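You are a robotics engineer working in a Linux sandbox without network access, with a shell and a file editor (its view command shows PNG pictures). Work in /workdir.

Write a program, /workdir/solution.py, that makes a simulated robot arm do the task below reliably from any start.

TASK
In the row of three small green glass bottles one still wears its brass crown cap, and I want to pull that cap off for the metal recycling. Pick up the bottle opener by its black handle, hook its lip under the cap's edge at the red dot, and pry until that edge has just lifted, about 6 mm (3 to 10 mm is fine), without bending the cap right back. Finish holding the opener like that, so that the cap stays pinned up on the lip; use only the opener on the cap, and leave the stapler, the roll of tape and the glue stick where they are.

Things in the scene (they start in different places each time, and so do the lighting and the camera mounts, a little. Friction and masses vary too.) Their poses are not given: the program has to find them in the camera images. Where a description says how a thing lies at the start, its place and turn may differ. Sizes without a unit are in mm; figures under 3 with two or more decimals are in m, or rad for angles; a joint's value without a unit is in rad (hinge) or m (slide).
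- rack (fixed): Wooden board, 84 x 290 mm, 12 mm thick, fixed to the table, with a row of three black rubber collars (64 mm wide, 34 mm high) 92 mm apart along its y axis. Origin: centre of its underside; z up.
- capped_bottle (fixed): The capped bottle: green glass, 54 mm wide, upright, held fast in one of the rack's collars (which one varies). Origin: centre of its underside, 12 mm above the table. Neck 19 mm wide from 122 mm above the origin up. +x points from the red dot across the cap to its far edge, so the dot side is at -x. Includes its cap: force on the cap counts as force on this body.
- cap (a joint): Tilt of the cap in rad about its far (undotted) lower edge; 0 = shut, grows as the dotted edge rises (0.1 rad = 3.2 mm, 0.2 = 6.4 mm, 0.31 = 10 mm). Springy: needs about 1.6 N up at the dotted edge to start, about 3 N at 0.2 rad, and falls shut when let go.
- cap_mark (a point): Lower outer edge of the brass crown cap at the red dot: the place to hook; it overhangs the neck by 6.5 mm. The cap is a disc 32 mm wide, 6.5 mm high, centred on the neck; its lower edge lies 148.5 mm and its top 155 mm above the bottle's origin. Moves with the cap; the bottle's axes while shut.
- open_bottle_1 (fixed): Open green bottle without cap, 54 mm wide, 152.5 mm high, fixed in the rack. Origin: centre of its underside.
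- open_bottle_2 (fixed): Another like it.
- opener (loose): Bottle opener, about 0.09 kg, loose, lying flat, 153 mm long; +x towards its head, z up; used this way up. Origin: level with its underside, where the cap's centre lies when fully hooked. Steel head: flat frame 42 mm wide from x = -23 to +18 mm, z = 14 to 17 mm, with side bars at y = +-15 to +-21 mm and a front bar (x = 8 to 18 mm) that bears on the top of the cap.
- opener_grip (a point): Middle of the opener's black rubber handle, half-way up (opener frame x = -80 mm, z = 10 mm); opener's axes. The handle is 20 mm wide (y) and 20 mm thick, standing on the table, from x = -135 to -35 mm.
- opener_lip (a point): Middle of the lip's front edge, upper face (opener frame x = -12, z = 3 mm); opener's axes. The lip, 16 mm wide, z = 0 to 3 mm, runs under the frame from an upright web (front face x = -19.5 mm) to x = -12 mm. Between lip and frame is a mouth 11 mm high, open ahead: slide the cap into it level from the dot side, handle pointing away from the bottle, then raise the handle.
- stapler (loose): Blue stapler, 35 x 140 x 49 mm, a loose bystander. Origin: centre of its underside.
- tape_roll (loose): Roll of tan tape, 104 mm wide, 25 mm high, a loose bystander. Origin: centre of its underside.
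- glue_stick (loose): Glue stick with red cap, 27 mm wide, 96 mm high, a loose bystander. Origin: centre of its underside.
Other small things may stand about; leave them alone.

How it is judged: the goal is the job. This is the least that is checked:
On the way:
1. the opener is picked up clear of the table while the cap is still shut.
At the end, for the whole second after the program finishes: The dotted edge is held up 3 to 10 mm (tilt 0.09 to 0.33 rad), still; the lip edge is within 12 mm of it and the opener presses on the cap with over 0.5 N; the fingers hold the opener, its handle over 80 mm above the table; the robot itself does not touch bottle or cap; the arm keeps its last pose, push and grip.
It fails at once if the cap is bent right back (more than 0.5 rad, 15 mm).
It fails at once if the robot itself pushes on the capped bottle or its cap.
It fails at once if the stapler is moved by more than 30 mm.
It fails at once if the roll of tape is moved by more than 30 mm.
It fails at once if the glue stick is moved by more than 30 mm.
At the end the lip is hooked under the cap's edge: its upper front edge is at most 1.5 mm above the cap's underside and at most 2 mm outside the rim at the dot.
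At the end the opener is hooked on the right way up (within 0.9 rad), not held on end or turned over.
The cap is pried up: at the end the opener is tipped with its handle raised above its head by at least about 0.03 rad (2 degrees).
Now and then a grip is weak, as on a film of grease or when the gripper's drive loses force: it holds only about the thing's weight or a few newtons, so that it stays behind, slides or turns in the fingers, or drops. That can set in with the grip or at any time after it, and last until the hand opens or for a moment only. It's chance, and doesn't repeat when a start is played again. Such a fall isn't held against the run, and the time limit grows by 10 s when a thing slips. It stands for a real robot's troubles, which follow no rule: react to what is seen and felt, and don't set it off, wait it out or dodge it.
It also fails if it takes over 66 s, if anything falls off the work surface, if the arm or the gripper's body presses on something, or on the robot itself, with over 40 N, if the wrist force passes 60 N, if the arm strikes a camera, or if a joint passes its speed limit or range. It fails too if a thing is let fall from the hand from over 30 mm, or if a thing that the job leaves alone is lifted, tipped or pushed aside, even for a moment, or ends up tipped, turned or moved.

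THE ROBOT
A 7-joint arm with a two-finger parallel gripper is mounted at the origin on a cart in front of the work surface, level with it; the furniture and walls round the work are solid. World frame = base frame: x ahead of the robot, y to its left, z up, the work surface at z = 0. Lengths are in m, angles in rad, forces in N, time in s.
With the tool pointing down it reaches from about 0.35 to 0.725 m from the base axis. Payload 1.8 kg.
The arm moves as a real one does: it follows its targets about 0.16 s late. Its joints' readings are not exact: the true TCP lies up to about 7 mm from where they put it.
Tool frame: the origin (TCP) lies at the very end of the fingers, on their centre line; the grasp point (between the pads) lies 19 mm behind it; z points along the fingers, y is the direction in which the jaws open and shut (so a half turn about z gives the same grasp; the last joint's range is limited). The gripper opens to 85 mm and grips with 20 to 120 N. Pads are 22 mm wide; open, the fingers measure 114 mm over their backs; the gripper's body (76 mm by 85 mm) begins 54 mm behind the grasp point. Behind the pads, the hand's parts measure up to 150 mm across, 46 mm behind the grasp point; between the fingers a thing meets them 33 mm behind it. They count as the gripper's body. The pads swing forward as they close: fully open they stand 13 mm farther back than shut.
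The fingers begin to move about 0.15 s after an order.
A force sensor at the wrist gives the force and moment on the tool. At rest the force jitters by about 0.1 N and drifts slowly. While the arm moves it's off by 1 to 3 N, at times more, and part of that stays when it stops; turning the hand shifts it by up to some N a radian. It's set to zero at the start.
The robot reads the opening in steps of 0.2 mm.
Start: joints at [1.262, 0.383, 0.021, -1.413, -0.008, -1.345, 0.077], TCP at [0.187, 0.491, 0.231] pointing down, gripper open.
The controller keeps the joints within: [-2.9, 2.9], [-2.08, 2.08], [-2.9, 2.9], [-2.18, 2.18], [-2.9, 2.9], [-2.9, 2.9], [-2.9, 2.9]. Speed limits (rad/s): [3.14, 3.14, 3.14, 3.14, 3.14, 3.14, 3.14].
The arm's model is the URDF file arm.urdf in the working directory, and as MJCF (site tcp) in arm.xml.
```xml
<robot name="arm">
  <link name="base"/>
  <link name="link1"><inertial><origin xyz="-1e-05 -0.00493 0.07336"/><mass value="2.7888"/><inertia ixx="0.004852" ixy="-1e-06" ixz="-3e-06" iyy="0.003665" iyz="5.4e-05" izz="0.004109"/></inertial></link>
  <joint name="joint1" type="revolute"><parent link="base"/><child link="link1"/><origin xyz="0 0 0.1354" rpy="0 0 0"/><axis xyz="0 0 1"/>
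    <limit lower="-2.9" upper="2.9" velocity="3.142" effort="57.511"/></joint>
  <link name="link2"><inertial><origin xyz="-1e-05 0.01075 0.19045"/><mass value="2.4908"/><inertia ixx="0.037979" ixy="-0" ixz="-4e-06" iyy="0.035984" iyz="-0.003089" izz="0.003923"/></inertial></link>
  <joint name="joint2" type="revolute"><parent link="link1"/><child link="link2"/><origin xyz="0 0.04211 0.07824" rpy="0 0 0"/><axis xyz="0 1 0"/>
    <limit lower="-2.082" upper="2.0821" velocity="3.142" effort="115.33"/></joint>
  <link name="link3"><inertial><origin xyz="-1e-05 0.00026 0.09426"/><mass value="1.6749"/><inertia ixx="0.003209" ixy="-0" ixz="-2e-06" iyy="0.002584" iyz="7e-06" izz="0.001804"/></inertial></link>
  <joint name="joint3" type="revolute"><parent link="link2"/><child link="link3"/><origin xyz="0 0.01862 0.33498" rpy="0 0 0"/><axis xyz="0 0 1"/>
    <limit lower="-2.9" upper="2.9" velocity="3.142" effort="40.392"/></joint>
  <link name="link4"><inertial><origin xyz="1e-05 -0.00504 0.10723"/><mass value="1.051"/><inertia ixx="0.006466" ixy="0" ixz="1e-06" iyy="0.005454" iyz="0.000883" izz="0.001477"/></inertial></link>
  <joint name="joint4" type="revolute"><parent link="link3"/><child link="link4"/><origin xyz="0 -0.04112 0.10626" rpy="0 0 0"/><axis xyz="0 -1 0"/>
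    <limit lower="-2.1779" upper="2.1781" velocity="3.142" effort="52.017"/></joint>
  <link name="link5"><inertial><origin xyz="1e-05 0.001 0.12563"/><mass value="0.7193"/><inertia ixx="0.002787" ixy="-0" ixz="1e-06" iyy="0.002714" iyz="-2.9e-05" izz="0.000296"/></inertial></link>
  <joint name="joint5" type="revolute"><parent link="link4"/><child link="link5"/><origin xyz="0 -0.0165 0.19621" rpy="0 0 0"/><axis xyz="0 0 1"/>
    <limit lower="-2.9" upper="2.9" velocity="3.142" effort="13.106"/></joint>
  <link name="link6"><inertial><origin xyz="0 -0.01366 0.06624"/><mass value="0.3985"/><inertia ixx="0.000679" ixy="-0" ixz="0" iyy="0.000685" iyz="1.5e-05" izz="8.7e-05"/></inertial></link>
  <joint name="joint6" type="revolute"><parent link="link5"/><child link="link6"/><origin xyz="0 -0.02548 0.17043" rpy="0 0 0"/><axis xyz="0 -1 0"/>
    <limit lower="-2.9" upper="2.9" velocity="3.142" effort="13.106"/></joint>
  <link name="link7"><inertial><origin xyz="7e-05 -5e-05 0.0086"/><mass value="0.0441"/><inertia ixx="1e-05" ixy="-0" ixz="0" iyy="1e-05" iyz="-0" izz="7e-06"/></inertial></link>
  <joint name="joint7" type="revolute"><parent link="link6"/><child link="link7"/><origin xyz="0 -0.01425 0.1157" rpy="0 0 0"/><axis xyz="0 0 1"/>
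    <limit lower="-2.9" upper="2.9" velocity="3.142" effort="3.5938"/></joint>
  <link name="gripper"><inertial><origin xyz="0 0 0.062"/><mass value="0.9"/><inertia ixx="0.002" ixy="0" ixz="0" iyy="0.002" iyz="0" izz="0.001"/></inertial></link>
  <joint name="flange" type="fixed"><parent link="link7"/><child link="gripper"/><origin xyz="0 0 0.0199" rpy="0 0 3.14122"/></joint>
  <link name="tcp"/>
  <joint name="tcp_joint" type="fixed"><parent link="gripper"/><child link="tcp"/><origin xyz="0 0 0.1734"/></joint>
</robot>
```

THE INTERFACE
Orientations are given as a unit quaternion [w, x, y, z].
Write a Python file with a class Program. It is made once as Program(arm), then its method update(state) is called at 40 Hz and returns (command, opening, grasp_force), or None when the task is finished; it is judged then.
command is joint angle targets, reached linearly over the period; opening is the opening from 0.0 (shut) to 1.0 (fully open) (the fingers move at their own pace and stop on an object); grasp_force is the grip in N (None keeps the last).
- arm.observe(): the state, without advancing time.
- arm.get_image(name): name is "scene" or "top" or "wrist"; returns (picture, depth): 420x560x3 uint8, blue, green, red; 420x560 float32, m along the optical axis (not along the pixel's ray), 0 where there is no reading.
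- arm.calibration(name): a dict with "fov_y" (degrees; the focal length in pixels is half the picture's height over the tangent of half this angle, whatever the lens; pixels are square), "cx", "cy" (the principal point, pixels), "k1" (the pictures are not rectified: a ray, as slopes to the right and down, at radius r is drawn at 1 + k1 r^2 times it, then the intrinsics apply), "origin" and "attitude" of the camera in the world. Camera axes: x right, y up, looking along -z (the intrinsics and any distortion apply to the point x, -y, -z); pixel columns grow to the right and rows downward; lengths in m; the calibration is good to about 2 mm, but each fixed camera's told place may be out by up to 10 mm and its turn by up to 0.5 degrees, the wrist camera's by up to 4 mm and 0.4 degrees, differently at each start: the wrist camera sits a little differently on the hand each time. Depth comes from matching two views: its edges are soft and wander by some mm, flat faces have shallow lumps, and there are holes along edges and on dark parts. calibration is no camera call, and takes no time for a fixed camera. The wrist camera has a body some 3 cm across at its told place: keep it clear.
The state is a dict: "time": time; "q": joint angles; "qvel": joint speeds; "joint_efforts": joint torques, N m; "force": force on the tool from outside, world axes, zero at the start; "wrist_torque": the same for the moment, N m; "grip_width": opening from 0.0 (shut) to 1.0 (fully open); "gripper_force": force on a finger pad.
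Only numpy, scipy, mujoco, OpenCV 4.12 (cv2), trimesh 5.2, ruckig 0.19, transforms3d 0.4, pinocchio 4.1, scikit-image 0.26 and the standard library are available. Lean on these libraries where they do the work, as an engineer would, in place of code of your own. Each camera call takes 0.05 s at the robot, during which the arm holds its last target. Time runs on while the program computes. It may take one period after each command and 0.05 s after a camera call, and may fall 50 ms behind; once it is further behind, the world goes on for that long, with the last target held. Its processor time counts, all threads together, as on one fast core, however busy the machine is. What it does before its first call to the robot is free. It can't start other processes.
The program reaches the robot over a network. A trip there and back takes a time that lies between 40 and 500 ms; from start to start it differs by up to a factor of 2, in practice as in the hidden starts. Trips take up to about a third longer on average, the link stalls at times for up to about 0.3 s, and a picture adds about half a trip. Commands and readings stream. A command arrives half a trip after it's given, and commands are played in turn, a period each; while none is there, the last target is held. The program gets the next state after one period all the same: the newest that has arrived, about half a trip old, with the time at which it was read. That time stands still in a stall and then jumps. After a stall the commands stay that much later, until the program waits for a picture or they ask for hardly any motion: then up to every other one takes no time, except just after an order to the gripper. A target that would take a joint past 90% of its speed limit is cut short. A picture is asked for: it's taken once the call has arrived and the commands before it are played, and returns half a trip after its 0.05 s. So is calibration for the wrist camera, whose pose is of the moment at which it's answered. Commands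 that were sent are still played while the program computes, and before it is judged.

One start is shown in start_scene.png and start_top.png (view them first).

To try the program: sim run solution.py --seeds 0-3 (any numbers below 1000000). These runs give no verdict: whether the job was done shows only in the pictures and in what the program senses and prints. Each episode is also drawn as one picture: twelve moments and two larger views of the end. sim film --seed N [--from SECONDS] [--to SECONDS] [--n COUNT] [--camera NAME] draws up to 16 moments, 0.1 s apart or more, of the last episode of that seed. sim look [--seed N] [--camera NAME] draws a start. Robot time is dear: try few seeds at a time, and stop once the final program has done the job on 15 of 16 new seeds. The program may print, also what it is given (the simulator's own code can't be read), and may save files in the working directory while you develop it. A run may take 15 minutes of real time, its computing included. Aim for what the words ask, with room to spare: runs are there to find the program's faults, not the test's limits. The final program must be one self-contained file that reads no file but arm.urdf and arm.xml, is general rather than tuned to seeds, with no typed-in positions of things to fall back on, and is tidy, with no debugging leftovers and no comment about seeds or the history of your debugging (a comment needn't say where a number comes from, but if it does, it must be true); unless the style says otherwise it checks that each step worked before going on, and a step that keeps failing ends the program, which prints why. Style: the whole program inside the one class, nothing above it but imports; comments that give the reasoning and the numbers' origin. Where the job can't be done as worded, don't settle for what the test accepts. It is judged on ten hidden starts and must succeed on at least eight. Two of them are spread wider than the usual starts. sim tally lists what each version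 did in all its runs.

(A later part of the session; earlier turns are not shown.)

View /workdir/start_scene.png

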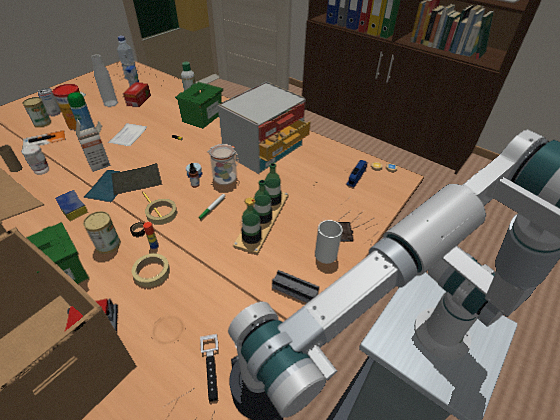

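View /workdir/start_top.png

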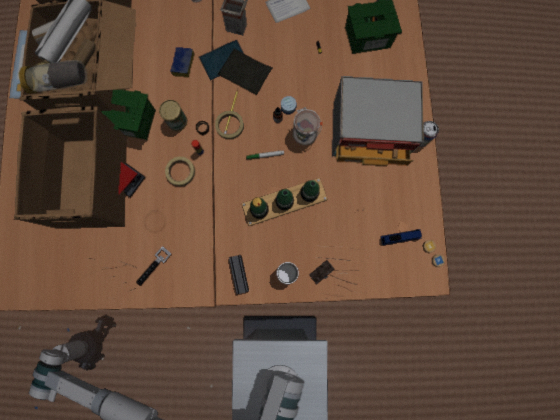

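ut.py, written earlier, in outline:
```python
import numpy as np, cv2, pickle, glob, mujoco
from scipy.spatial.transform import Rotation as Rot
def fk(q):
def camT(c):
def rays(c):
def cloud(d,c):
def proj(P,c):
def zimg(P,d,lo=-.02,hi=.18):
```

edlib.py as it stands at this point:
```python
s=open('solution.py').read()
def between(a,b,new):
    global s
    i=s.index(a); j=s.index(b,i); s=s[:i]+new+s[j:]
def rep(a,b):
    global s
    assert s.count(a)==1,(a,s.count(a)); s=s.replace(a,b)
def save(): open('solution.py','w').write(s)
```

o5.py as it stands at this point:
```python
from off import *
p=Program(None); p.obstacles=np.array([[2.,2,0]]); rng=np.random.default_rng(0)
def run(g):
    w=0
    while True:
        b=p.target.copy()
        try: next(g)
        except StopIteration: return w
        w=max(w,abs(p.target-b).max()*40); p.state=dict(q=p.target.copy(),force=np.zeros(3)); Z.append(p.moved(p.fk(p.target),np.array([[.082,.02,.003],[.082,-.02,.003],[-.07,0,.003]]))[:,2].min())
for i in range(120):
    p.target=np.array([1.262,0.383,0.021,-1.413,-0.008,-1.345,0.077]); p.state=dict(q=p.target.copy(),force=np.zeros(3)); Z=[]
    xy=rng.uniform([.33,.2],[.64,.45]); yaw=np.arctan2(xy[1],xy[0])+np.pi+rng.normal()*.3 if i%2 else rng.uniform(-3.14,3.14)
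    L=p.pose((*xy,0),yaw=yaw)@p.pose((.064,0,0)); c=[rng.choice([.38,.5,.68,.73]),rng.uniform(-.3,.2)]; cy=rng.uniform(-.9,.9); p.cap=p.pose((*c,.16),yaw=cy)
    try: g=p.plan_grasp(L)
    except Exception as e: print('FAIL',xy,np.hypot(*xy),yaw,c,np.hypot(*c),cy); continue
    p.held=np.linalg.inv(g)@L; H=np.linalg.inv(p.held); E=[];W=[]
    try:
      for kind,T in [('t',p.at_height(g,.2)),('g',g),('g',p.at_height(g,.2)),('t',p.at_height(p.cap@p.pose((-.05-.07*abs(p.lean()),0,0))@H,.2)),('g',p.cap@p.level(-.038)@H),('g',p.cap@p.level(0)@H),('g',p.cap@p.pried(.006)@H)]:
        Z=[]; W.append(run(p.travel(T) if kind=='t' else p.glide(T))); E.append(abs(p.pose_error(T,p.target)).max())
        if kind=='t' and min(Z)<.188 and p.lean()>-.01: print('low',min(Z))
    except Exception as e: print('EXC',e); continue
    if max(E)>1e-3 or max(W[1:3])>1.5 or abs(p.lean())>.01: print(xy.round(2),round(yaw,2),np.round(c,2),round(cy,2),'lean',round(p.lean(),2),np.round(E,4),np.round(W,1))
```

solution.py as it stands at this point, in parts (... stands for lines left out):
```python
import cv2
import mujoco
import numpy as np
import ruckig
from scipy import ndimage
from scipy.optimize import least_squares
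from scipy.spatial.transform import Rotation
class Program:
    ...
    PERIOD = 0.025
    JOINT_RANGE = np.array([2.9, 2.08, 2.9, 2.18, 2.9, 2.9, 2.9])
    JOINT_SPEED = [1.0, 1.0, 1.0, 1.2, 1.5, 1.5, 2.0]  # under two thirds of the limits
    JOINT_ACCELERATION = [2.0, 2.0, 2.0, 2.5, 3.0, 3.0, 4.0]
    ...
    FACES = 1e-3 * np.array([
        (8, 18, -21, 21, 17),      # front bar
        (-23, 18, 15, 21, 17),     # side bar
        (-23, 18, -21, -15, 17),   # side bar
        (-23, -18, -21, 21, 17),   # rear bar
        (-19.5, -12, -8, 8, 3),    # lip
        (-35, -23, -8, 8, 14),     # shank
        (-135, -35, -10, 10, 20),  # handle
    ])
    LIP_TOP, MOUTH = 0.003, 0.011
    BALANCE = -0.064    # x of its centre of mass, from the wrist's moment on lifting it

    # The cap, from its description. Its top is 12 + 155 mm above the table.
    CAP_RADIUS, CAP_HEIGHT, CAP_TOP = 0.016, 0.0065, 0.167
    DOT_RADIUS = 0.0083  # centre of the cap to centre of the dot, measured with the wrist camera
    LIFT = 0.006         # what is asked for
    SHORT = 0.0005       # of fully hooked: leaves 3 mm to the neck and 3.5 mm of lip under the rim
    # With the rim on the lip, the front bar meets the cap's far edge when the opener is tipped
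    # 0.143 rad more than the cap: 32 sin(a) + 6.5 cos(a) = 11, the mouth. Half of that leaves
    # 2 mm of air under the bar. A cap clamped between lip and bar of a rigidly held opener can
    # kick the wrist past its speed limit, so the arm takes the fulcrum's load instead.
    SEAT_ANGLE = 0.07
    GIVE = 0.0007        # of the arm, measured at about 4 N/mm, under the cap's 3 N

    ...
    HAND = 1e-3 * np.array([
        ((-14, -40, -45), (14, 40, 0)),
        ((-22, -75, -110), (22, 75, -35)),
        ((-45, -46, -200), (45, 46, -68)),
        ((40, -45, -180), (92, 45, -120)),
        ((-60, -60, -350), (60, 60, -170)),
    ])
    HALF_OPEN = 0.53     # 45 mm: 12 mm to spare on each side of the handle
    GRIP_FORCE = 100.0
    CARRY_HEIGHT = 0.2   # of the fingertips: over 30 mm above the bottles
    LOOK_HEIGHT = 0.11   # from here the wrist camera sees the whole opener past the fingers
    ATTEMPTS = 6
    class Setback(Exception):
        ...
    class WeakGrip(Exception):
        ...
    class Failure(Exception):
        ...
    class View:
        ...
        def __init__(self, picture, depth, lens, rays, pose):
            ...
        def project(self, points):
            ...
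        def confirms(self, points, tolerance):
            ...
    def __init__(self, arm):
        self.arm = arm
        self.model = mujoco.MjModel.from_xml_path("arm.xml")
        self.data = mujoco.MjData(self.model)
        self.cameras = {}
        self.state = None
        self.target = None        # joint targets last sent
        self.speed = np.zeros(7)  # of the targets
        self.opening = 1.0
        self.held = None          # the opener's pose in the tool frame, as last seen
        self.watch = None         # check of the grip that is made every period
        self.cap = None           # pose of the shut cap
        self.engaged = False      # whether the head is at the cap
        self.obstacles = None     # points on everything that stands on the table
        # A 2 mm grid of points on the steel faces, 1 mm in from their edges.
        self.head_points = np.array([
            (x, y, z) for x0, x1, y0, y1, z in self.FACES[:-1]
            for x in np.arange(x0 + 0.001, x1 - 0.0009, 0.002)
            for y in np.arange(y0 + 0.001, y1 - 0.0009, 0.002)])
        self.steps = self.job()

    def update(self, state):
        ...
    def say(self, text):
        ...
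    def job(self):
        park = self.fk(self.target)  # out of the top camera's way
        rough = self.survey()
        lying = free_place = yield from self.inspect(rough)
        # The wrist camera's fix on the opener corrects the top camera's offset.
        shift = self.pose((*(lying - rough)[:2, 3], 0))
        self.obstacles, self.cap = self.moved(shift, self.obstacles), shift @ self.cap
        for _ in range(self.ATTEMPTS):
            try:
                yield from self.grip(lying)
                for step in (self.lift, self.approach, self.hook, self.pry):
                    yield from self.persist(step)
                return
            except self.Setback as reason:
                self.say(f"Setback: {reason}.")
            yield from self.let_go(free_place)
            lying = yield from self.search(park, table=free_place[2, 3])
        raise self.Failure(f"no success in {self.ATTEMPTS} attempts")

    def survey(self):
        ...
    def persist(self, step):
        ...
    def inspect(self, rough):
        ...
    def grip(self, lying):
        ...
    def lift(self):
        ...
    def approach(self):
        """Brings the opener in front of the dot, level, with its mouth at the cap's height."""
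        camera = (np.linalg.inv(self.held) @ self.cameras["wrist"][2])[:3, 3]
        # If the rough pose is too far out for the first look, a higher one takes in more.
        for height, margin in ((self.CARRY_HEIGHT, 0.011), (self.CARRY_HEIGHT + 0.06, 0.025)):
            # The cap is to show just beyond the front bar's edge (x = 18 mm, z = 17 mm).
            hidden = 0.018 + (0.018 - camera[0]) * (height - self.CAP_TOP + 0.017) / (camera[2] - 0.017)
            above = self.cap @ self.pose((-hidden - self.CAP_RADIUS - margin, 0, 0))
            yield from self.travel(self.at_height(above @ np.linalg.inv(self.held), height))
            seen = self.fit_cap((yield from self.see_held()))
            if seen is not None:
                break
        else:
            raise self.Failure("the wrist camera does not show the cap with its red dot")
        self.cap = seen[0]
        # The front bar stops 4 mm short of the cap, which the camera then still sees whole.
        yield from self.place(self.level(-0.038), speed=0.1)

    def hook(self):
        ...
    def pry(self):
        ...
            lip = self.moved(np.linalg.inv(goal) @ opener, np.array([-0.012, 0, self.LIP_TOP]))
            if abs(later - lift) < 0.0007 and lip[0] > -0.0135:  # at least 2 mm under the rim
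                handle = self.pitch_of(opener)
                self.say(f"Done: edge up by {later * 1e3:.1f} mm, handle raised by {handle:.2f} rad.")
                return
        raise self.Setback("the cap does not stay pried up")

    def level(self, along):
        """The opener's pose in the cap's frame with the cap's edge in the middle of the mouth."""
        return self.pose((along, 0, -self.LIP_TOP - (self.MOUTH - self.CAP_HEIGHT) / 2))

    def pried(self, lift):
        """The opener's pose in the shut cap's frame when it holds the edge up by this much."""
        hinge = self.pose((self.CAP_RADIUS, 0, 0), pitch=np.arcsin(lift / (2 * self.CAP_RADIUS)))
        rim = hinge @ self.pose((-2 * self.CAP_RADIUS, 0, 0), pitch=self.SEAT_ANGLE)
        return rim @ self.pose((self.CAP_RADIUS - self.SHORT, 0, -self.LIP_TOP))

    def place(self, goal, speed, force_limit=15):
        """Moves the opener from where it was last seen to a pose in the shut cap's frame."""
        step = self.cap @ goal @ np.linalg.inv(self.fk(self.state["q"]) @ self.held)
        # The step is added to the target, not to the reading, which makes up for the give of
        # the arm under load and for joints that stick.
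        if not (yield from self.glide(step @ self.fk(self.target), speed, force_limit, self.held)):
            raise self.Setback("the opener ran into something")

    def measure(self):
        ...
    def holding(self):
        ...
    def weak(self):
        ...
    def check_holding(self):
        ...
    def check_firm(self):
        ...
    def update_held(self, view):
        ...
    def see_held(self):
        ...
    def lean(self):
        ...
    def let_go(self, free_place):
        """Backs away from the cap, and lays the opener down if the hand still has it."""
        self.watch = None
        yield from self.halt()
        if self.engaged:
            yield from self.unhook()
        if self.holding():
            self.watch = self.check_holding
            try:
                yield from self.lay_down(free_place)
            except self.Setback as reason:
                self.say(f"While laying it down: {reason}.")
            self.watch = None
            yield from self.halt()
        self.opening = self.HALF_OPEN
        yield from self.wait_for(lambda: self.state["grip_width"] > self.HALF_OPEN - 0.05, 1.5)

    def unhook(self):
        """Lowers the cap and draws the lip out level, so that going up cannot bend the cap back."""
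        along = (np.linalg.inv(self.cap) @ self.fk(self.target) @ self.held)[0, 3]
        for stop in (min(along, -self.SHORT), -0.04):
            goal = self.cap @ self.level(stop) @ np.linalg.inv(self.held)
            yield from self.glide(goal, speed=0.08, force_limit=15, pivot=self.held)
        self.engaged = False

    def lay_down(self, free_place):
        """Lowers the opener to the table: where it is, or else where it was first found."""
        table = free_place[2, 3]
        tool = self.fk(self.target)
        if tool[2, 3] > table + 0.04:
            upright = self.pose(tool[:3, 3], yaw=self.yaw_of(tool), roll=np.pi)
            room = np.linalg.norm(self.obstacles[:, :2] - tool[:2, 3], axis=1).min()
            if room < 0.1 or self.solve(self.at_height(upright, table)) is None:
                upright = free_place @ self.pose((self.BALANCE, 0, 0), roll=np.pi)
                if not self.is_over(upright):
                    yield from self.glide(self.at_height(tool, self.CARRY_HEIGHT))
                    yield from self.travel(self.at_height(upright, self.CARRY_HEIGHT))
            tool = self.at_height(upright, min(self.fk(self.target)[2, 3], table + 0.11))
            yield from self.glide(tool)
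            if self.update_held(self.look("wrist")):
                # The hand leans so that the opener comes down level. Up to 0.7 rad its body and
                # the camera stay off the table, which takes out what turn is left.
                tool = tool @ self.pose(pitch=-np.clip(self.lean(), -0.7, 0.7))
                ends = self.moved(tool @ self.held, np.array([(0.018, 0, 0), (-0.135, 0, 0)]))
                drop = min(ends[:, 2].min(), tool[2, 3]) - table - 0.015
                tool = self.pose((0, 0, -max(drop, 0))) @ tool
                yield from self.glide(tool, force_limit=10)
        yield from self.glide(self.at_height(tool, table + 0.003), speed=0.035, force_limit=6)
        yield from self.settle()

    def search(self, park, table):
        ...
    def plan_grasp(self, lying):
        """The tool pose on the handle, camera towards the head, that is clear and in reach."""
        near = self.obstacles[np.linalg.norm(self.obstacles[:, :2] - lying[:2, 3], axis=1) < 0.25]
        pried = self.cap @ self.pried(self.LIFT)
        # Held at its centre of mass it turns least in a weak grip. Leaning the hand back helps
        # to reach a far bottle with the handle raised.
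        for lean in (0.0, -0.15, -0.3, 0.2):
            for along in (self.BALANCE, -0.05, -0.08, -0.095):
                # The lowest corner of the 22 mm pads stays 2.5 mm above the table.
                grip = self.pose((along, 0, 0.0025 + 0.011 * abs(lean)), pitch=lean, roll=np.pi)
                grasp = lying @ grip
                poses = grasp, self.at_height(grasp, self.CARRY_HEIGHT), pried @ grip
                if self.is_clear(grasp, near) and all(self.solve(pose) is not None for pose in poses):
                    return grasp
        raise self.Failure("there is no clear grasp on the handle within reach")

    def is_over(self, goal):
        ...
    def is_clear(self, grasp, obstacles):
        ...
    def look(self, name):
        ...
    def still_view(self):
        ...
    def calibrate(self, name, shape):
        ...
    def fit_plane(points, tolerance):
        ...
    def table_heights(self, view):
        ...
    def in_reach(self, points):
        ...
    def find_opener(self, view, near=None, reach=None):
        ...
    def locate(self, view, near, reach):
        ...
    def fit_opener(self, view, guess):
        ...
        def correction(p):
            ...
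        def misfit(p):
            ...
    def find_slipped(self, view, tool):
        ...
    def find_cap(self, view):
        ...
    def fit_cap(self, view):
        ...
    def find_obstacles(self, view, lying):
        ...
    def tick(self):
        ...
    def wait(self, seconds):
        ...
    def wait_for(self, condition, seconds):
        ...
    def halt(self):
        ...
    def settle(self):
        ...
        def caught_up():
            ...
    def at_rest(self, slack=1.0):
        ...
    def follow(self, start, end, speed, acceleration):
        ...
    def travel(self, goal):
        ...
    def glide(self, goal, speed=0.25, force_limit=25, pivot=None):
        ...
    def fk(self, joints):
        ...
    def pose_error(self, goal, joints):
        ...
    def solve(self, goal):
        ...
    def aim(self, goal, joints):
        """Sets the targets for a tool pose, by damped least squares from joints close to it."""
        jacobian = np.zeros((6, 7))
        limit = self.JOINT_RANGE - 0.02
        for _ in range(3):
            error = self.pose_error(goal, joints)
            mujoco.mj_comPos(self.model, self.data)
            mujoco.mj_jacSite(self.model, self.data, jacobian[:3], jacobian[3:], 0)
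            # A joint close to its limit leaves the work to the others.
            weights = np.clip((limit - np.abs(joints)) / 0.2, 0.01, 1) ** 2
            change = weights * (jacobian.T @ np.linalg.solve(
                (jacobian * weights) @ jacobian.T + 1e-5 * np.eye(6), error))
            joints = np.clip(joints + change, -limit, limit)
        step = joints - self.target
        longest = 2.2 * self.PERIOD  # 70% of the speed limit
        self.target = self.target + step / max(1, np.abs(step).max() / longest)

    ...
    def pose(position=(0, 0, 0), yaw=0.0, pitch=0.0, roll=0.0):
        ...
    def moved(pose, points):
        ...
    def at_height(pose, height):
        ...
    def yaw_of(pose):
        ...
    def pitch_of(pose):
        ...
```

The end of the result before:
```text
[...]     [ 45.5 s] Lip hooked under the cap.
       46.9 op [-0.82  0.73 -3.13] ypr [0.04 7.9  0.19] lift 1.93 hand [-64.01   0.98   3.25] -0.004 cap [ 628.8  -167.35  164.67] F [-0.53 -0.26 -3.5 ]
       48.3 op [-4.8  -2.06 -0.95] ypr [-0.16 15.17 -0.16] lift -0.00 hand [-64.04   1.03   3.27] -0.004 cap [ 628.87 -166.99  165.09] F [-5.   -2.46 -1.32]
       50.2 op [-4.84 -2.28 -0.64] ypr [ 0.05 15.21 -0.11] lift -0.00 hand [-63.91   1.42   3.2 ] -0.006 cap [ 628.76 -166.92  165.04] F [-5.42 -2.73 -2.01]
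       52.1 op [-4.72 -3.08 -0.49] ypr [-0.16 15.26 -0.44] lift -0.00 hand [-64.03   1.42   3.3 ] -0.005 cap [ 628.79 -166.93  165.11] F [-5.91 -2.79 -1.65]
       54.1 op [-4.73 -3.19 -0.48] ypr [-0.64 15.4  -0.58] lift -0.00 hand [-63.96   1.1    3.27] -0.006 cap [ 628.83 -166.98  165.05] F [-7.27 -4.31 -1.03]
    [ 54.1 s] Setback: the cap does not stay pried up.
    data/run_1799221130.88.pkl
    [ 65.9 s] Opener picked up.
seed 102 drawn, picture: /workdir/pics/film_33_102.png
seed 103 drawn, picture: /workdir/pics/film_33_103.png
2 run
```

```bash
cd /workdir; cat > v7.py <<'E'
from ut import *
import sys
log,sn,ms=pickle.load(open(sys.argv[1],'rb')); a,b=map(float,sys.argv[2:4])
t=np.array([l[0]['time'] for l in log]); k=(t>a)&(t<b); log=[l for l,x in zip(log,k) if x]; t=t[k]
Q=np.array([l[0]['q'] for l in log]); C=np.array([l[1] for l in log]); W=1700
ims=[plot(t,np.c_[Q[:,j],C[:,j]]*1e3,f'j{j+1} red actual, green target',None,W,300) for j in (0,)]
ims+=[plot(t,(Q-C)[:,:4]*1e3,'err 1-4 (r,g,b,k) mrad',(-9,9),W,300),plot(t,(Q-C)[:,4:]*1e3,'err 5-7',(-15,15),W),plot(t,[l[0]['joint_efforts'][0] for l in log],'tau1',None,W),plot(t,[l[0]['force'] for l in log],'F',None,W)]
cv2.imwrite('m.png',np.vstack(ims))
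E
python v7.py data/run_1799221130.88.pkl 18.6 26
```

View /workdir/m.png

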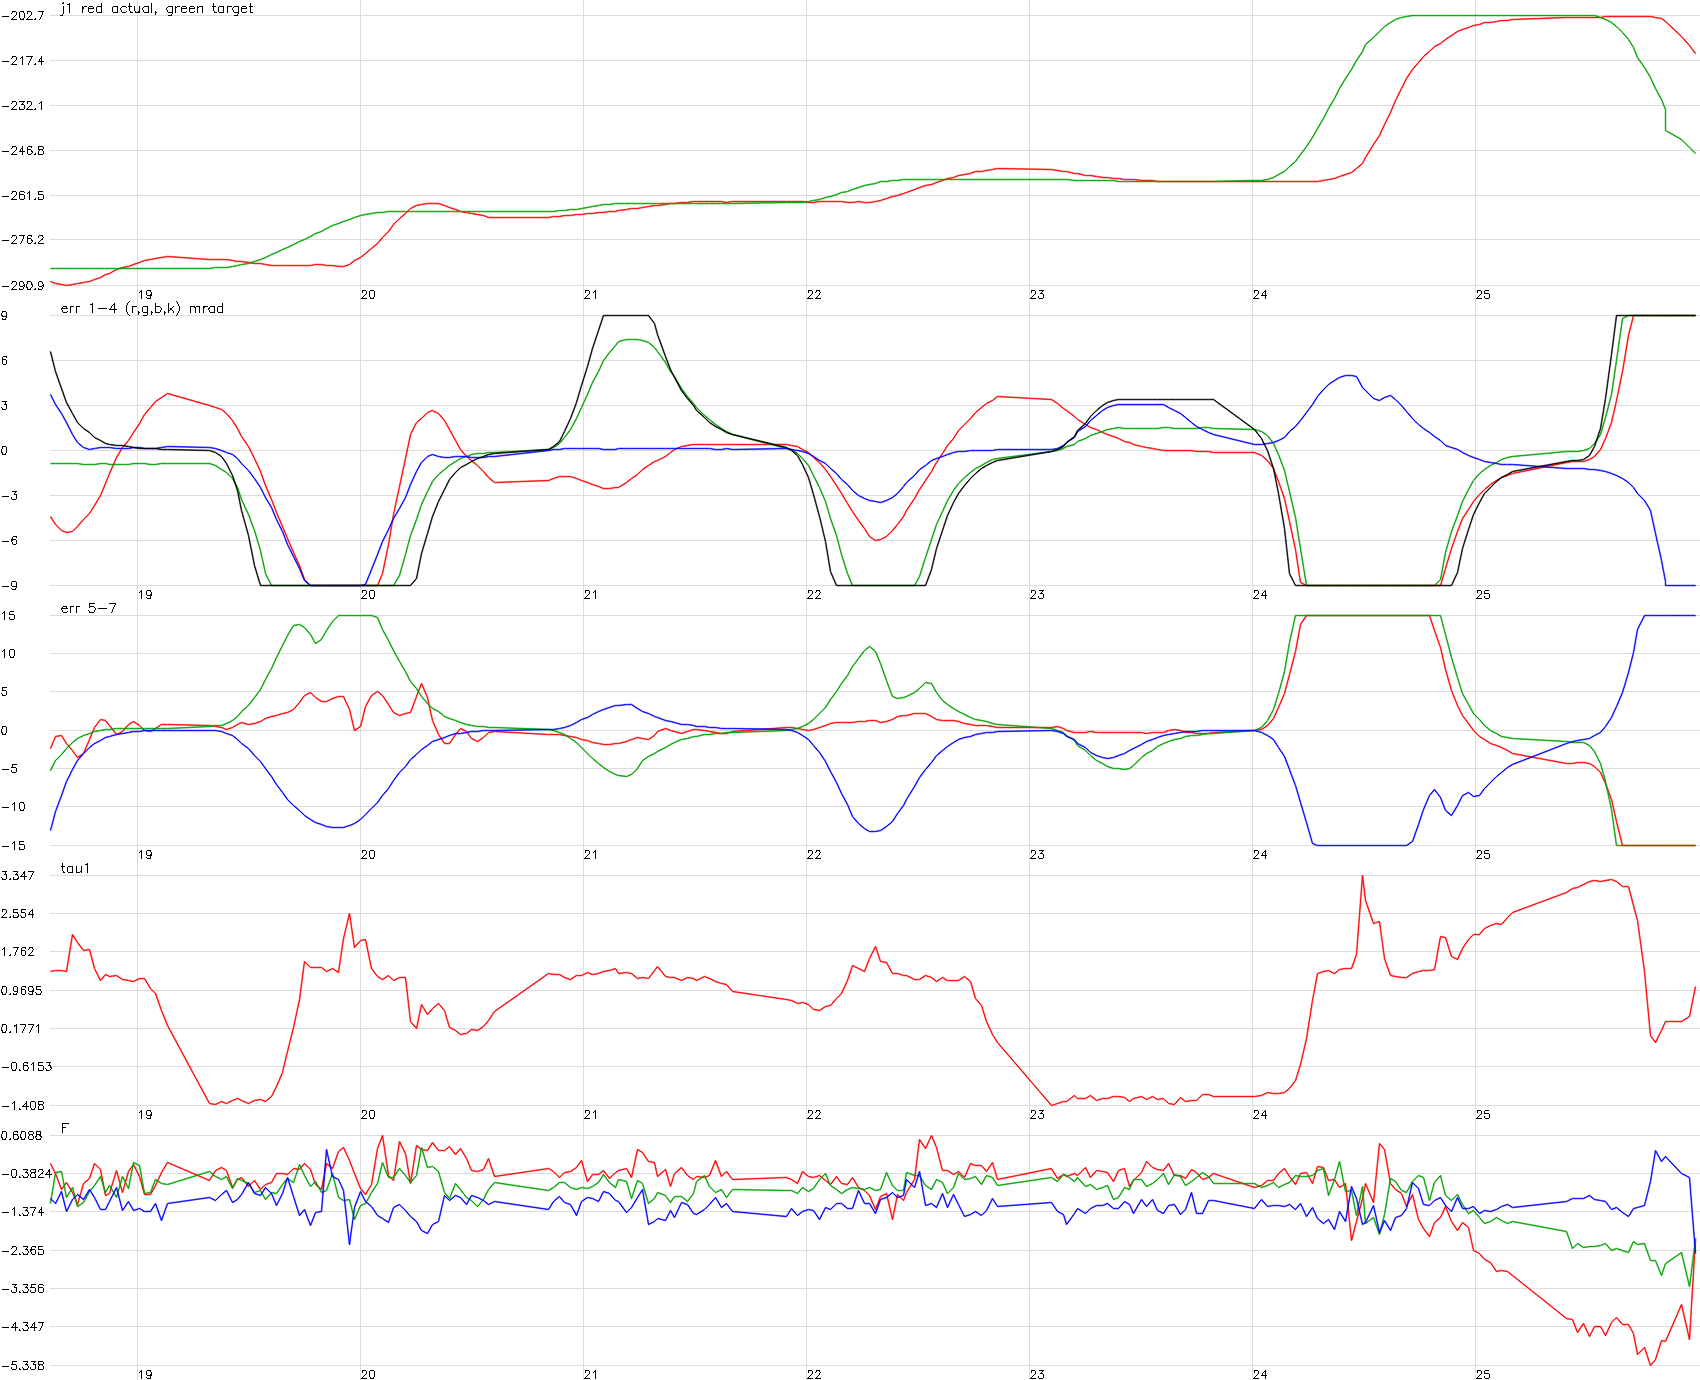

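```bash
cd /workdir; cat > v8.py <<'E'
from ut import *
import sys
from scipy.optimize import least_squares
ims=[]
for f in sys.argv[1:]:
    log,sn,ms=pickle.load(open(f,'rb')); th=[t for t,m in ms if 'hooked' in m][-1]; te=[t for t,m in ms if t>th][0]
    t=np.array([l[0]['time'] for l in log]); k=(t>th-4)&(t<min(te+.1,th+7)); log=[l for l,x in zip(log,k) if x]; t=t[k]
    Q=np.array([l[0]['q'] for l in log]); C=np.array([l[1] for l in log]); tt=np.arange(t[0],t[-1],.005)
    def model(p):
        U=np.array([np.interp(tt-p[0],t,C[:,j]) for j in range(7)]).T; Y=U.copy(); a=.005/(p[1]+.005)
        for i in range(1,len(U)): Y[i]=Y[i-1]+a*(U[i]-Y[i-1])
        return np.array([np.interp(t,tt,Y[:,j]) for j in range(7)]).T
    r=least_squares(lambda p:(model(p)-Q)[10:,[1,3,5]].ravel(),[.1,.1],diff_step=.02); Y=model(r.x); cap=sn[[s['st']['time']<=th for s in sn].index(False)]['cap']; held=sn[-1]['held']
    E=np.array([((fk(q)@held)-(fk(y)@held))[:3,3]@cap[:3,:3] for q,y in zip(Q,Y)])*1e3
    print(r.x,Q[-1],np.degrees(np.arctan2(cap[1,0],cap[0,0])-np.arctan2(cap[1,3],cap[0,3])))
    ims.append(np.hstack([plot(t,(Q-Y)[:,[0,2,4,6]]*1e3,'j1 r, j3 g, j5 b, j7 k',(-9,9),600),plot(t,(Q-Y)[:,[1,3,5]]*1e3,'j2 j4 j6',(-9,9),600),plot(t,E,f'tip error in cap frame; hooked {th:.1f}',(-4.5,4.5),600)]))
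cv2.imwrite('m.png',np.vstack(ims))
E
python v8.py data/run_1799221130.88.pkl data/run_1799220965.54.pkl data/run_1799219271.22.pkl data/run_1799219202.90.pkl data/run_1799219836.49.pkl
```

View /workdir/m.png

```text
[0.1646 0.0898] [-0.1866  0.7395 -0.0056 -1.0056 -0.1733 -1.5894 -0.7143] 45.57967330228
[0.1226 0.0998] [-0.1124  0.7999  0.1572 -0.8545  0.0365 -1.6923  0.6497] -31.70598245697386
[0.1321 0.0989] [ 0.2976  0.6404  0.0142 -1.1544  0.081  -1.5851  0.3652] -18.419879600438943
[0.1467 0.1437] [ 0.4402  0.6301 -0.3653 -1.2563  0.1866 -1.5459 -0.1385] 3.0214913244450656
[0.1374 0.1011] [ 0.4738  0.6285 -0.6269 -1.3134  0.3871 -1.2722 -0.3444] 6.391051450643254
```

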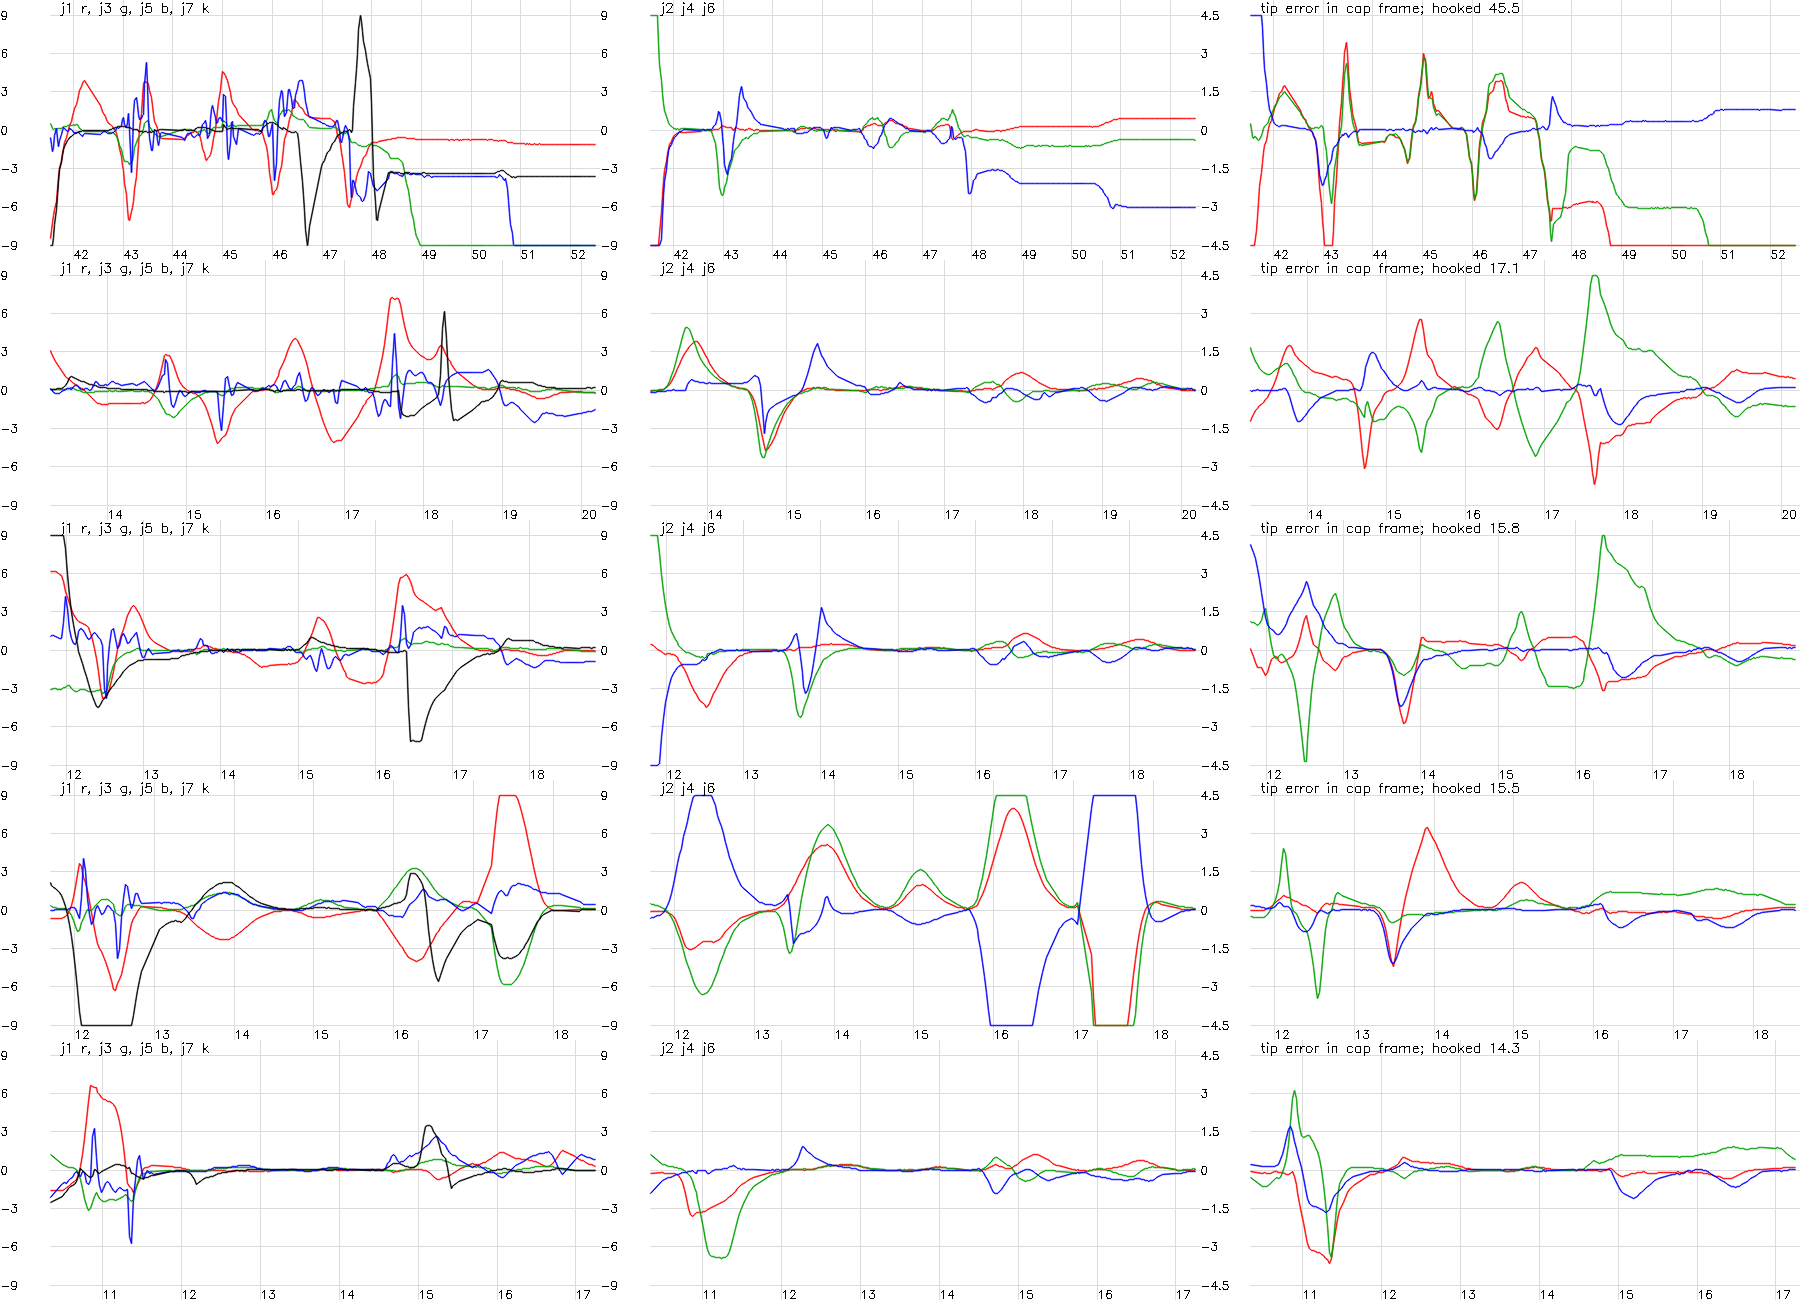

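```bash
cd /workdir; python - <<'E'
from edlib import *
rep('''    SHORT = 0.0005       # of fully hooked: leaves 3 mm to the neck and 3.5 mm of lip under the rim
''','''    RUN_UP = -0.05       # where the opener starts its slide; 0 is fully hooked
''')
rep('''(self.lift, self.approach, self.hook, self.pry)''','''(self.lift, self.approach, self.open_cap)''')
between('''        # The front bar stops 4 mm short''','''    def level(self''','''        yield from self.place(self.level(self.RUN_UP), speed=0.12)
        self.engaged = True

    def open_cap(self):
        for _ in range(3):
            yield from self.unhook()
            lean = self.lean()
            if (yield from self.hook()) and (yield from self.pry()):
                return
            if abs(self.lean() - lean) > 0.03:
                raise self.Setback("the opener turns in the fingers")
        raise self.Setback("the lip keeps missing the cap's edge")

    def hook(self):
        """Slides the mouth over the cap, advancing only while it is seen to be lined up."""
        self.watch = self.check_firm
        # The slide never reverses, since a joint that does so lags, and the head dips by 2 mm.
        # It stops with the front bar 5 mm short of the cap, with the lip 5 mm short, and home.
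        for stop in (-0.039, -0.009, 0.0):
            yield from self.place(self.level(stop), speed=0.05, force_limit=8)
            opener, _ = yield from self.measure()
            error = np.linalg.inv(self.level(stop)) @ opener
            # In height a little over half the mouth's play is allowed; at home the lip has
            # 2.5 mm to the neck, and reaches 4 mm under the rim.
            allowed = (0.004, 0.004, 0.0013) if stop < 0 else (0.002, 0.003, 0.0016)
            if np.any(np.abs(error[:3, 3]) > allowed) or abs(self.yaw_of(error)) > 0.1:
                self.say(f"The opener is out of line by {(error[:3, 3] * 1e3).round(1)} mm.")
                return False
        self.say("Lip hooked under the cap.")
        return True

    def pry(self):
        """Raises the handle, turning about the front bar, until the edge is up by LIFT."""
        self.watch = self.check_holding  # from here on the cap itself shows if the grip will do
        # A first third shows that the edge comes up with the lip.
        yield from self.place(self.pose((0, 0, self.GIVE)) @ self.pried(self.LIFT / 3), speed=0.03)
        _, lift = yield from self.measure()
        goal = self.pried(self.LIFT)
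        for _ in range(4):
            if lift < 0.0006:
                break
            yield from self.place(goal, speed=0.03)
            _, before = yield from self.measure()
            # A second look shows that it stays so: neither cap nor grip is creeping.
            opener, lift = yield from self.measure()
            hooked = opener[0, 3] > goal[0, 3] - 0.002  # at least half of the lip's reach
            if hooked and abs(lift - self.LIFT) < 0.0012 and abs(lift - before) < 0.0007:
                handle = self.pitch_of(opener)
                self.say(f"Done: edge up by {lift * 1e3:.1f} mm, handle raised by {handle:.2f} rad.")
                return True
        self.say(f"The cap does not stay pried up; its edge is at {lift * 1e3:.1f} mm.")
        return False

    def unhook(self):
        """Lowers the cap and draws the lip out level, so that going up cannot bend the cap back."""
        along = (np.linalg.inv(self.cap) @ self.fk(self.target) @ self.held)[0, 3]
        for stop in (min(along, 0.0), self.RUN_UP):
            goal = self.cap @ self.level(stop) @ np.linalg.inv(self.held)
            yield from self.glide(goal, speed=0.08, force_limit=15, pivot=self.held)

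''')
between('''    def unhook(self):
        """Lowers the cap and draws the lip out level, so that going up cannot bend the cap back."""
        along = (np.linalg.inv(self.cap) @ self.fk(self.target) @ self.held)[0, 3]
        for stop in (min(along, -self.SHORT)''','''    def lay_down''','')
rep('''            yield from self.unhook()
        if self.holding():''','''            yield from self.unhook()
            self.engaged = False
        if self.holding():''')
rep('self.CAP_RADIUS - self.SHORT, 0','self.CAP_RADIUS, 0')
between('''        """Moves the opener from where it was last seen''','''            raise self.Setback("the opener ran''','''        """Moves the opener to a pose in the shut cap's frame, going by the last picture."""
        tool = self.cap @ goal @ np.linalg.inv(self.held)
        if not (yield from self.glide(tool, speed, force_limit, self.held)):
''')
rep('''            change = weights''','''            if self.engaged:
                # The base joint has about 7 mrad of play, which is as much as the lip's reach
                # under the rim. At the cap it rests, and the elbow swings instead.
                weights[0] = 0.002
            change = weights''')
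rep('''stays 2.5 mm above the table.''','''aims 3.5 mm above the table.''')
rep('0.0025 + 0.011 * abs(lean)','0.0035 + 0.011 * abs(lean)')
rep("# whether the head is at the cap","# whether the opener is down at the cap")
save()
s=open('o5.py').read()
s=s.replace("""('g',p.cap@p.level(-.038)@H),('g',p.cap@p.level(0)@H),('g',p.cap@p.pried(.006)@H)]:""","""('g',p.cap@p.level(-.05)@H),('s',p.cap@p.level(0)@H),('s',p.cap@p.pried(.006)@H)]:
        p.engaged=kind=='s'
        if len(W)==5: j1=p.target[0]""").replace("else p.glide(T)","else p.glide(T,.04 if kind=='s' else .25)").replace("if max(E)>1e-3 or max(W[1:3])>1.5 or abs(p.lean())>.01: print(","p.engaged=False\n    if max(E)>1e-3 or max(W[5:])>1 or abs(p.target[0]-j1)>.003: print(round(p.target[0]-j1,4),p.target.round(2),").replace("and p.lean()>-.01: print('low'","and 0: print('low'")
open('o5.py','w').write(s)
E
OMP_NUM_THREADS=1 python o5.py
```

```text
0.0078 [-0.37  1.06  0.71 -0.38 -0.81 -1.96 -0.83] [0.33 0.41] -2.93 [ 0.73 -0.21] 0.65 lean -0.0 [0. 0. 0. 0. 0. 0. 0.] [2.  0.6 0.6 1.  0.3 0.1 1. ]
-0.029 [-0.31  1.19 -0.58 -0.2   0.62 -2.03  0.27] [0.5  0.27] 3.96 [ 0.68 -0.29] -0.68 lean 0.0 [0. 0. 0. 0. 0. 0. 0.] [2.  0.6 0.6 2.  0.3 0.2 1.5]
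0.0048 [ 0.22  1.05  0.51 -0.38 -0.57 -1.99 -0.5 ] [0.54 0.36] 0.72 [0.73 0.2 ] 0.87 lean -0.0 [0. 0. 0. 0. 0. 0. 0.] [1.  0.6 0.6 0.8 0.3 0.2 0.7]
-0.0041 [ 0.3   0.68 -0.8  -1.38  0.52 -1.54  0.13] [0.54 0.36] 3.43 [ 0.5  -0.11] -0.66 lean 0.0 [0. 0. 0. 0. 0. 0. 0.] [2.  0.6 0.6 2.  0.4 0.1 0.5]
0.0044 [-0.44  0.94  0.47 -0.64 -0.56 -1.8  -0.79] [0.45 0.42] -1.71 [ 0.68 -0.26] 0.6 lean -0.0 [0. 0. 0. 0. 0. 0. 0.] [2.  0.6 0.6 2.  0.3 0.1 0.5]
0.0033 [-0.4   0.93  0.39 -0.64 -0.46 -1.82 -0.6 ] [0.56 0.38] 3.93 [ 0.68 -0.24] 0.41 lean -0.0 [0. 0. 0. 0. 0. 0. 0.] [2.  0.5 0.5 2.  0.3 0.1 0.5]
-0.0176 [ 0.23  1.18 -0.44 -0.21  0.46 -2.03  0.19] [0.38 0.44] 4.06 [0.73 0.11] -0.04 lean 0.0 [0. 0. 0. 0. 0. 0. 0.] [2.  0.5 0.5 2.  0.3 0.2 1. ]
-0.0038 [ 0.03  1.08 -0.14 -0.36  0.15 -1.96  0.09] [0.4 0.4] 2.66 [ 0.73 -0.03] -0.1 lean 0.0 [0. 0. 0. 0. 0. 0. 0.] [2.  0.6 0.6 2.  0.3 0.2 0.8]
-0.0032 [ 1.05  0.44 -0.81 -1.69  0.55 -1.32  0.86] [0.55 0.2 ] 1.62 [0.38 0.16] -0.78 lean 0.0 [0.     0.     0.     0.0001 0.     0.     0.    ] [1.2 0.6 0.6 2.  0.4 0.2 0.5]
-0.0065 [ 0.31  0.68 -1.11 -1.62  0.57 -1.5  -0.24] [0.5  0.26] -1.62 [ 0.38 -0.19] -0.68 lean 0.0 [0. 0. 0. 0. 0. 0. 0.] [2.  0.6 0.6 2.  0.4 0.2 0.5]
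-0.0046 [ 0.21  1.12 -0.14 -0.27  0.14 -2.01  0.07] [0.42 0.35] 3.66 [0.73 0.1 ] 0.11 lean -0.0 [0. 0. 0. 0. 0. 0. 0.] [2.  0.6 0.6 2.  0.3 0.2 0.9]
-0.1546 [ 0.23  1.31 -0.68  0.11  0.86 -2.13  0.6 ] [0.42 0.3 ] 2.0 [0.73 0.18] -0.24 lean 0.0 [0. 0. 0. 0. 0. 0. 0.] [2.  0.6 0.6 2.  0.3 0.2 2.2]
-0.1101 [ 0.25  1.2  -0.87 -0.25  1.03 -1.92  1.  ] [0.61 0.21] 2.03 [0.73 0.11] -0.88 lean -0.0 [0. 0. 0. 0. 0. 0. 0.] [1.9 0.6 0.6 2.  0.3 0.2 2. ]
-0.0108 [ 0.44  1.06 -0.59 -0.51  0.64 -1.87  0.52] [0.6  0.42] 0.07 [0.68 0.2 ] -0.33 lean -0.0 [0. 0. 0. 0. 0. 0. 0.] [1.  0.7 0.7 0.8 0.3 0.2 0.8]
0.008 [-0.35  1.12  0.79 -0.21 -0.88 -2.09 -0.56] [0.62 0.39] 2.27 [ 0.73 -0.23] 0.31 lean 0.0 [0.0001 0.     0.     0.     0.     0.     0.    ] [2.  0.7 0.7 1.  0.3 0.2 1.6]
0.0102 [-0.54  1.04  0.98 -0.43 -0.93 -1.88 -1.08] [0.51 0.25] 0.16 [ 0.73 -0.26] 0.87 lean -0.15 [0.     0.     0.     0.0001 0.     0.     0.    ] [1.  0.6 0.6 1.3 0.4 0.2 1. ]
-0.0031 [ 0.45  0.46 -0.89 -1.72  0.45 -1.4   0.22] [0.63 0.22] 3.33 [ 0.38 -0.11] -0.79 lean -0.0 [0.     0.     0.     0.0001 0.     0.     0.    ] [2.  0.6 0.6 2.  0.4 0.2 0.4]
0.0043 [-0.15  0.97  0.47 -0.57 -0.54 -1.86 -0.68] [0.56 0.22] -0.66 [ 0.73 -0.06] 0.74 lean 0.0 [0. 0. 0. 0. 0. 0. 0.] [1.  0.6 0.6 2.  0.3 0.1 0.5]
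-0.1112 [-0.31  1.28 -0.39  0.05  0.45 -2.01  0.51] [0.57 0.43] 3.79 [ 0.73 -0.26] -0.77 lean -0.15 [0.0002 0.     0.     0.     0.     0.     0.    ] [1.9 0.7 0.7 2.  0.3 0.2 2.2]
-0.2037 [ 0.24  1.31 -0.67  0.12  0.92 -2.07  0.98] [0.51 0.25] 1.94 [0.73 0.19] -0.57 lean -0.0 [0. 0. 0. 0. 0. 0. 0.] [2.  0.6 0.6 2.  0.3 0.2 2.2]
0.0053 [-0.16  1.03  0.54 -0.45 -0.62 -1.92 -0.66] [0.64 0.4 ] 3.33 [ 0.73 -0.09] 0.68 lean 0.0 [0.0002 0.     0.     0.     0.     0.     0.    ] [2.  0.7 0.7 2.  0.3 0.1 0.7]
0.0049 [-0.24  1.03  0.52 -0.44 -0.59 -1.94 -0.6 ] [0.36 0.38] 1.82 [ 0.73 -0.14] 0.53 lean -0.0 [0. 0. 0. 0. 0. 0. 0.] [1.7 0.6 0.6 1.  0.3 0.1 0.7]
-0.0568 [ 0.07  1.2  -0.88 -0.29  0.96 -1.97  0.59] [0.4  0.29] 3.56 [ 0.73 -0.03] -0.7 lean -0.0 [0. 0. 0. 0. 0. 0. 0.] [2.  0.6 0.6 2.  0.3 0.2 2.1]
0.0058 [-0.18  1.    0.55 -0.51 -0.65 -1.87 -0.82] [0.58 0.45] 4.11 [ 0.73 -0.09] 0.86 lean -0.0 [0.0009 0.     0.     0.     0.     0.     0.    ] [2.  0.6 0.6 2.  0.3 0.1 0.7]
-0.0607 [ 0.1   1.2  -0.9  -0.29  0.99 -1.97  0.64] [0.55 0.27] 3.54 [ 0.73 -0.01] -0.73 lean -0.0 [0. 0. 0. 0. 0. 0. 0.] [2.  0.6 0.6 2.  0.3 0.2 2.1]
-0.0426 [ 0.19  1.19 -0.78 -0.26  0.84 -1.99  0.44] [0.56 0.31] 0.56 [0.73 0.06] -0.4 lean 0.0 [0. 0. 0. 0. 0. 0. 0.] [1.  0.6 0.6 1.1 0.3 0.2 1.8]
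-0.0031 [ 0.18  0.9  -0.23 -0.74  0.25 -1.77  0.28] [0.36 0.37] -1.08 [0.68 0.04] -0.25 lean 0.0 [0. 0. 0. 0. 0. 0. 0.] [2.  0.6 0.6 2.  0.3 0.2 0.5]
-0.0378 [-0.05  1.2  -0.66 -0.21  0.71 -2.02  0.33] [0.39 0.44] -2.47 [ 0.73 -0.1 ] -0.48 lean 0.0 [0. 0. 0. 0. 0. 0. 0.] [2.  0.6 0.6 2.  0.3 0.2 1.7]
-0.0082 [ 0.88  0.82 -1.02 -1.3   0.81 -1.61  0.49] [0.49 0.31] -2.88 [0.5  0.17] -0.61 lean -0.0 [0.     0.     0.     0.0001 0.     0.     0.    ] [2.  0.6 0.6 2.  0.3 0.2 0.6]
0.0038 [ 0.21  1.1   0.4  -0.26 -0.44 -2.04 -0.29] [0.54 0.41] 1.62 [0.73 0.16] 0.58 lean 0.0 [0. 0. 0. 0. 0. 0. 0.] [1.4 0.6 0.6 0.8 0.3 0.2 0.8]
-0.031 [ 0.06  1.18 -0.73 -0.28  0.78 -1.99  0.39] [0.61 0.36] 4.01 [ 0.73 -0.04] -0.49 lean 0.0 [0. 0. 0. 0. 0. 0. 0.] [2.  0.6 0.6 2.  0.3 0.2 1.6]
-0.0035 [-0.11  0.95 -0.23 -0.63  0.25 -1.82  0.24] [0.51 0.38] 0.13 [ 0.68 -0.16] -0.49 lean -0.0 [0. 0. 0. 0. 0. 0. 0.] [0.9 0.6 0.6 1.  0.3 0.2 0.6]
-0.1133 [-0.21  1.3  -0.44  0.08  0.58 -2.15  0.5 ] [0.49 0.41] -0.08 [ 0.73 -0.17] -0.62 lean -0.0 [0. 0. 0. 0. 0. 0. 0.] [1.  0.6 0.6 1.  0.3 0.2 2.2]
-0.0326 [ 0.94  1.03 -1.32 -1.24  0.96 -1.8  -0.09] [0.52 0.3 ] 3.45 [0.5  0.19] -0.13 lean 0.0 [0.     0.     0.     0.0002 0.     0.     0.    ] [2.  0.6 0.6 2.  0.4 0.2 1.2]
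0.0048 [ 0.16  1.05  0.51 -0.38 -0.57 -1.97 -0.52] [0.48 0.25] 3.05 [0.73 0.15] 0.83 lean 0.0 [0. 0. 0. 0. 0. 0. 0.] [2.  0.6 0.6 2.  0.3 0.1 0.7]
-0.0031 [ 0.8   0.37 -0.78 -1.78  0.24 -1.36 -0.18] [0.53 0.27] 2.28 [0.38 0.04] 0.12 lean 0.0 [0.     0.     0.     0.0001 0.     0.     0.    ] [2.  0.6 0.6 2.  1.6 0.1 0.3]
-0.016 [-0.18  1.18 -0.38 -0.19  0.4  -2.05  0.16] [0.48 0.25] 3.06 [ 0.73 -0.19] -0.39 lean 0.0 [0. 0. 0. 0. 0. 0. 0.] [2.  0.6 0.6 2.  0.3 0.2 1. ]
0.0041 [-0.15  0.97  0.46 -0.56 -0.53 -1.86 -0.65] [0.37 0.22] -1.11 [ 0.73 -0.06] 0.71 lean 0.0 [0. 0. 0. 0. 0. 0. 0.] [2.  0.6 0.6 1.8 0.3 0.1 0.5]
-0.0292 [ 0.18  1.18 -0.7  -0.27  0.74 -1.99  0.36] [0.47 0.39] 3.62 [0.73 0.05] -0.33 lean 0.0 [0. 0. 0. 0. 0. 0. 0.] [2.  0.6 0.6 2.  0.3 0.2 1.5]
-0.0081 [ 0.25  0.97 -0.58 -0.71  0.65 -1.74  0.8 ] [0.54 0.35] 3.25 [0.68 0.03] -0.89 lean -0.0 [0. 0. 0. 0. 0. 0. 0.] [2.  0.6 0.6 2.  0.3 0.1 0.7]
-0.0032 [ 0.58  0.58 -0.62 -1.42  0.47 -1.47  0.51] [0.54 0.31] -2.28 [0.5  0.07] -0.6 lean 0.0 [0.     0.     0.     0.0001 0.     0.     0.    ] [2.  0.6 0.6 2.  0.4 0.1 0.4]
-0.005 [ 0.27  0.94 -0.38 -0.7   0.41 -1.78  0.45] [0.54 0.29] 3.71 [0.68 0.08] -0.41 lean -0.0 [0. 0. 0. 0. 0. 0. 0.] [2.  0.5 0.5 2.  0.3 0.2 0.5]
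-0.0038 [ 0.16  1.09 -0.13 -0.34  0.13 -1.98  0.07] [0.62 0.21] -1.98 [0.73 0.07] 0.05 lean 0.0 [0. 0. 0. 0. 0. 0. 0.] [2.  0.6 0.6 2.  0.3 0.2 0.8]
-0.0805 [ 0.22  1.21 -0.84 -0.23  0.95 -1.98  0.66] [0.58 0.31] 2.37 [0.73 0.09] -0.56 lean 0.0 [0. 0. 0. 0. 0. 0. 0.] [2.  0.6 0.6 2.  0.3 0.2 2.2]
-0.0053 [-0.33  1.18 -0.05 -0.1   0.06 -1.97  0.04] [0.38 0.41] 2.44 [ 0.73 -0.3 ] -0.37 lean -0.15 [0. 0. 0. 0. 0. 0. 0.] [2.  0.6 0.6 1.3 0.3 0.2 1.2]
```

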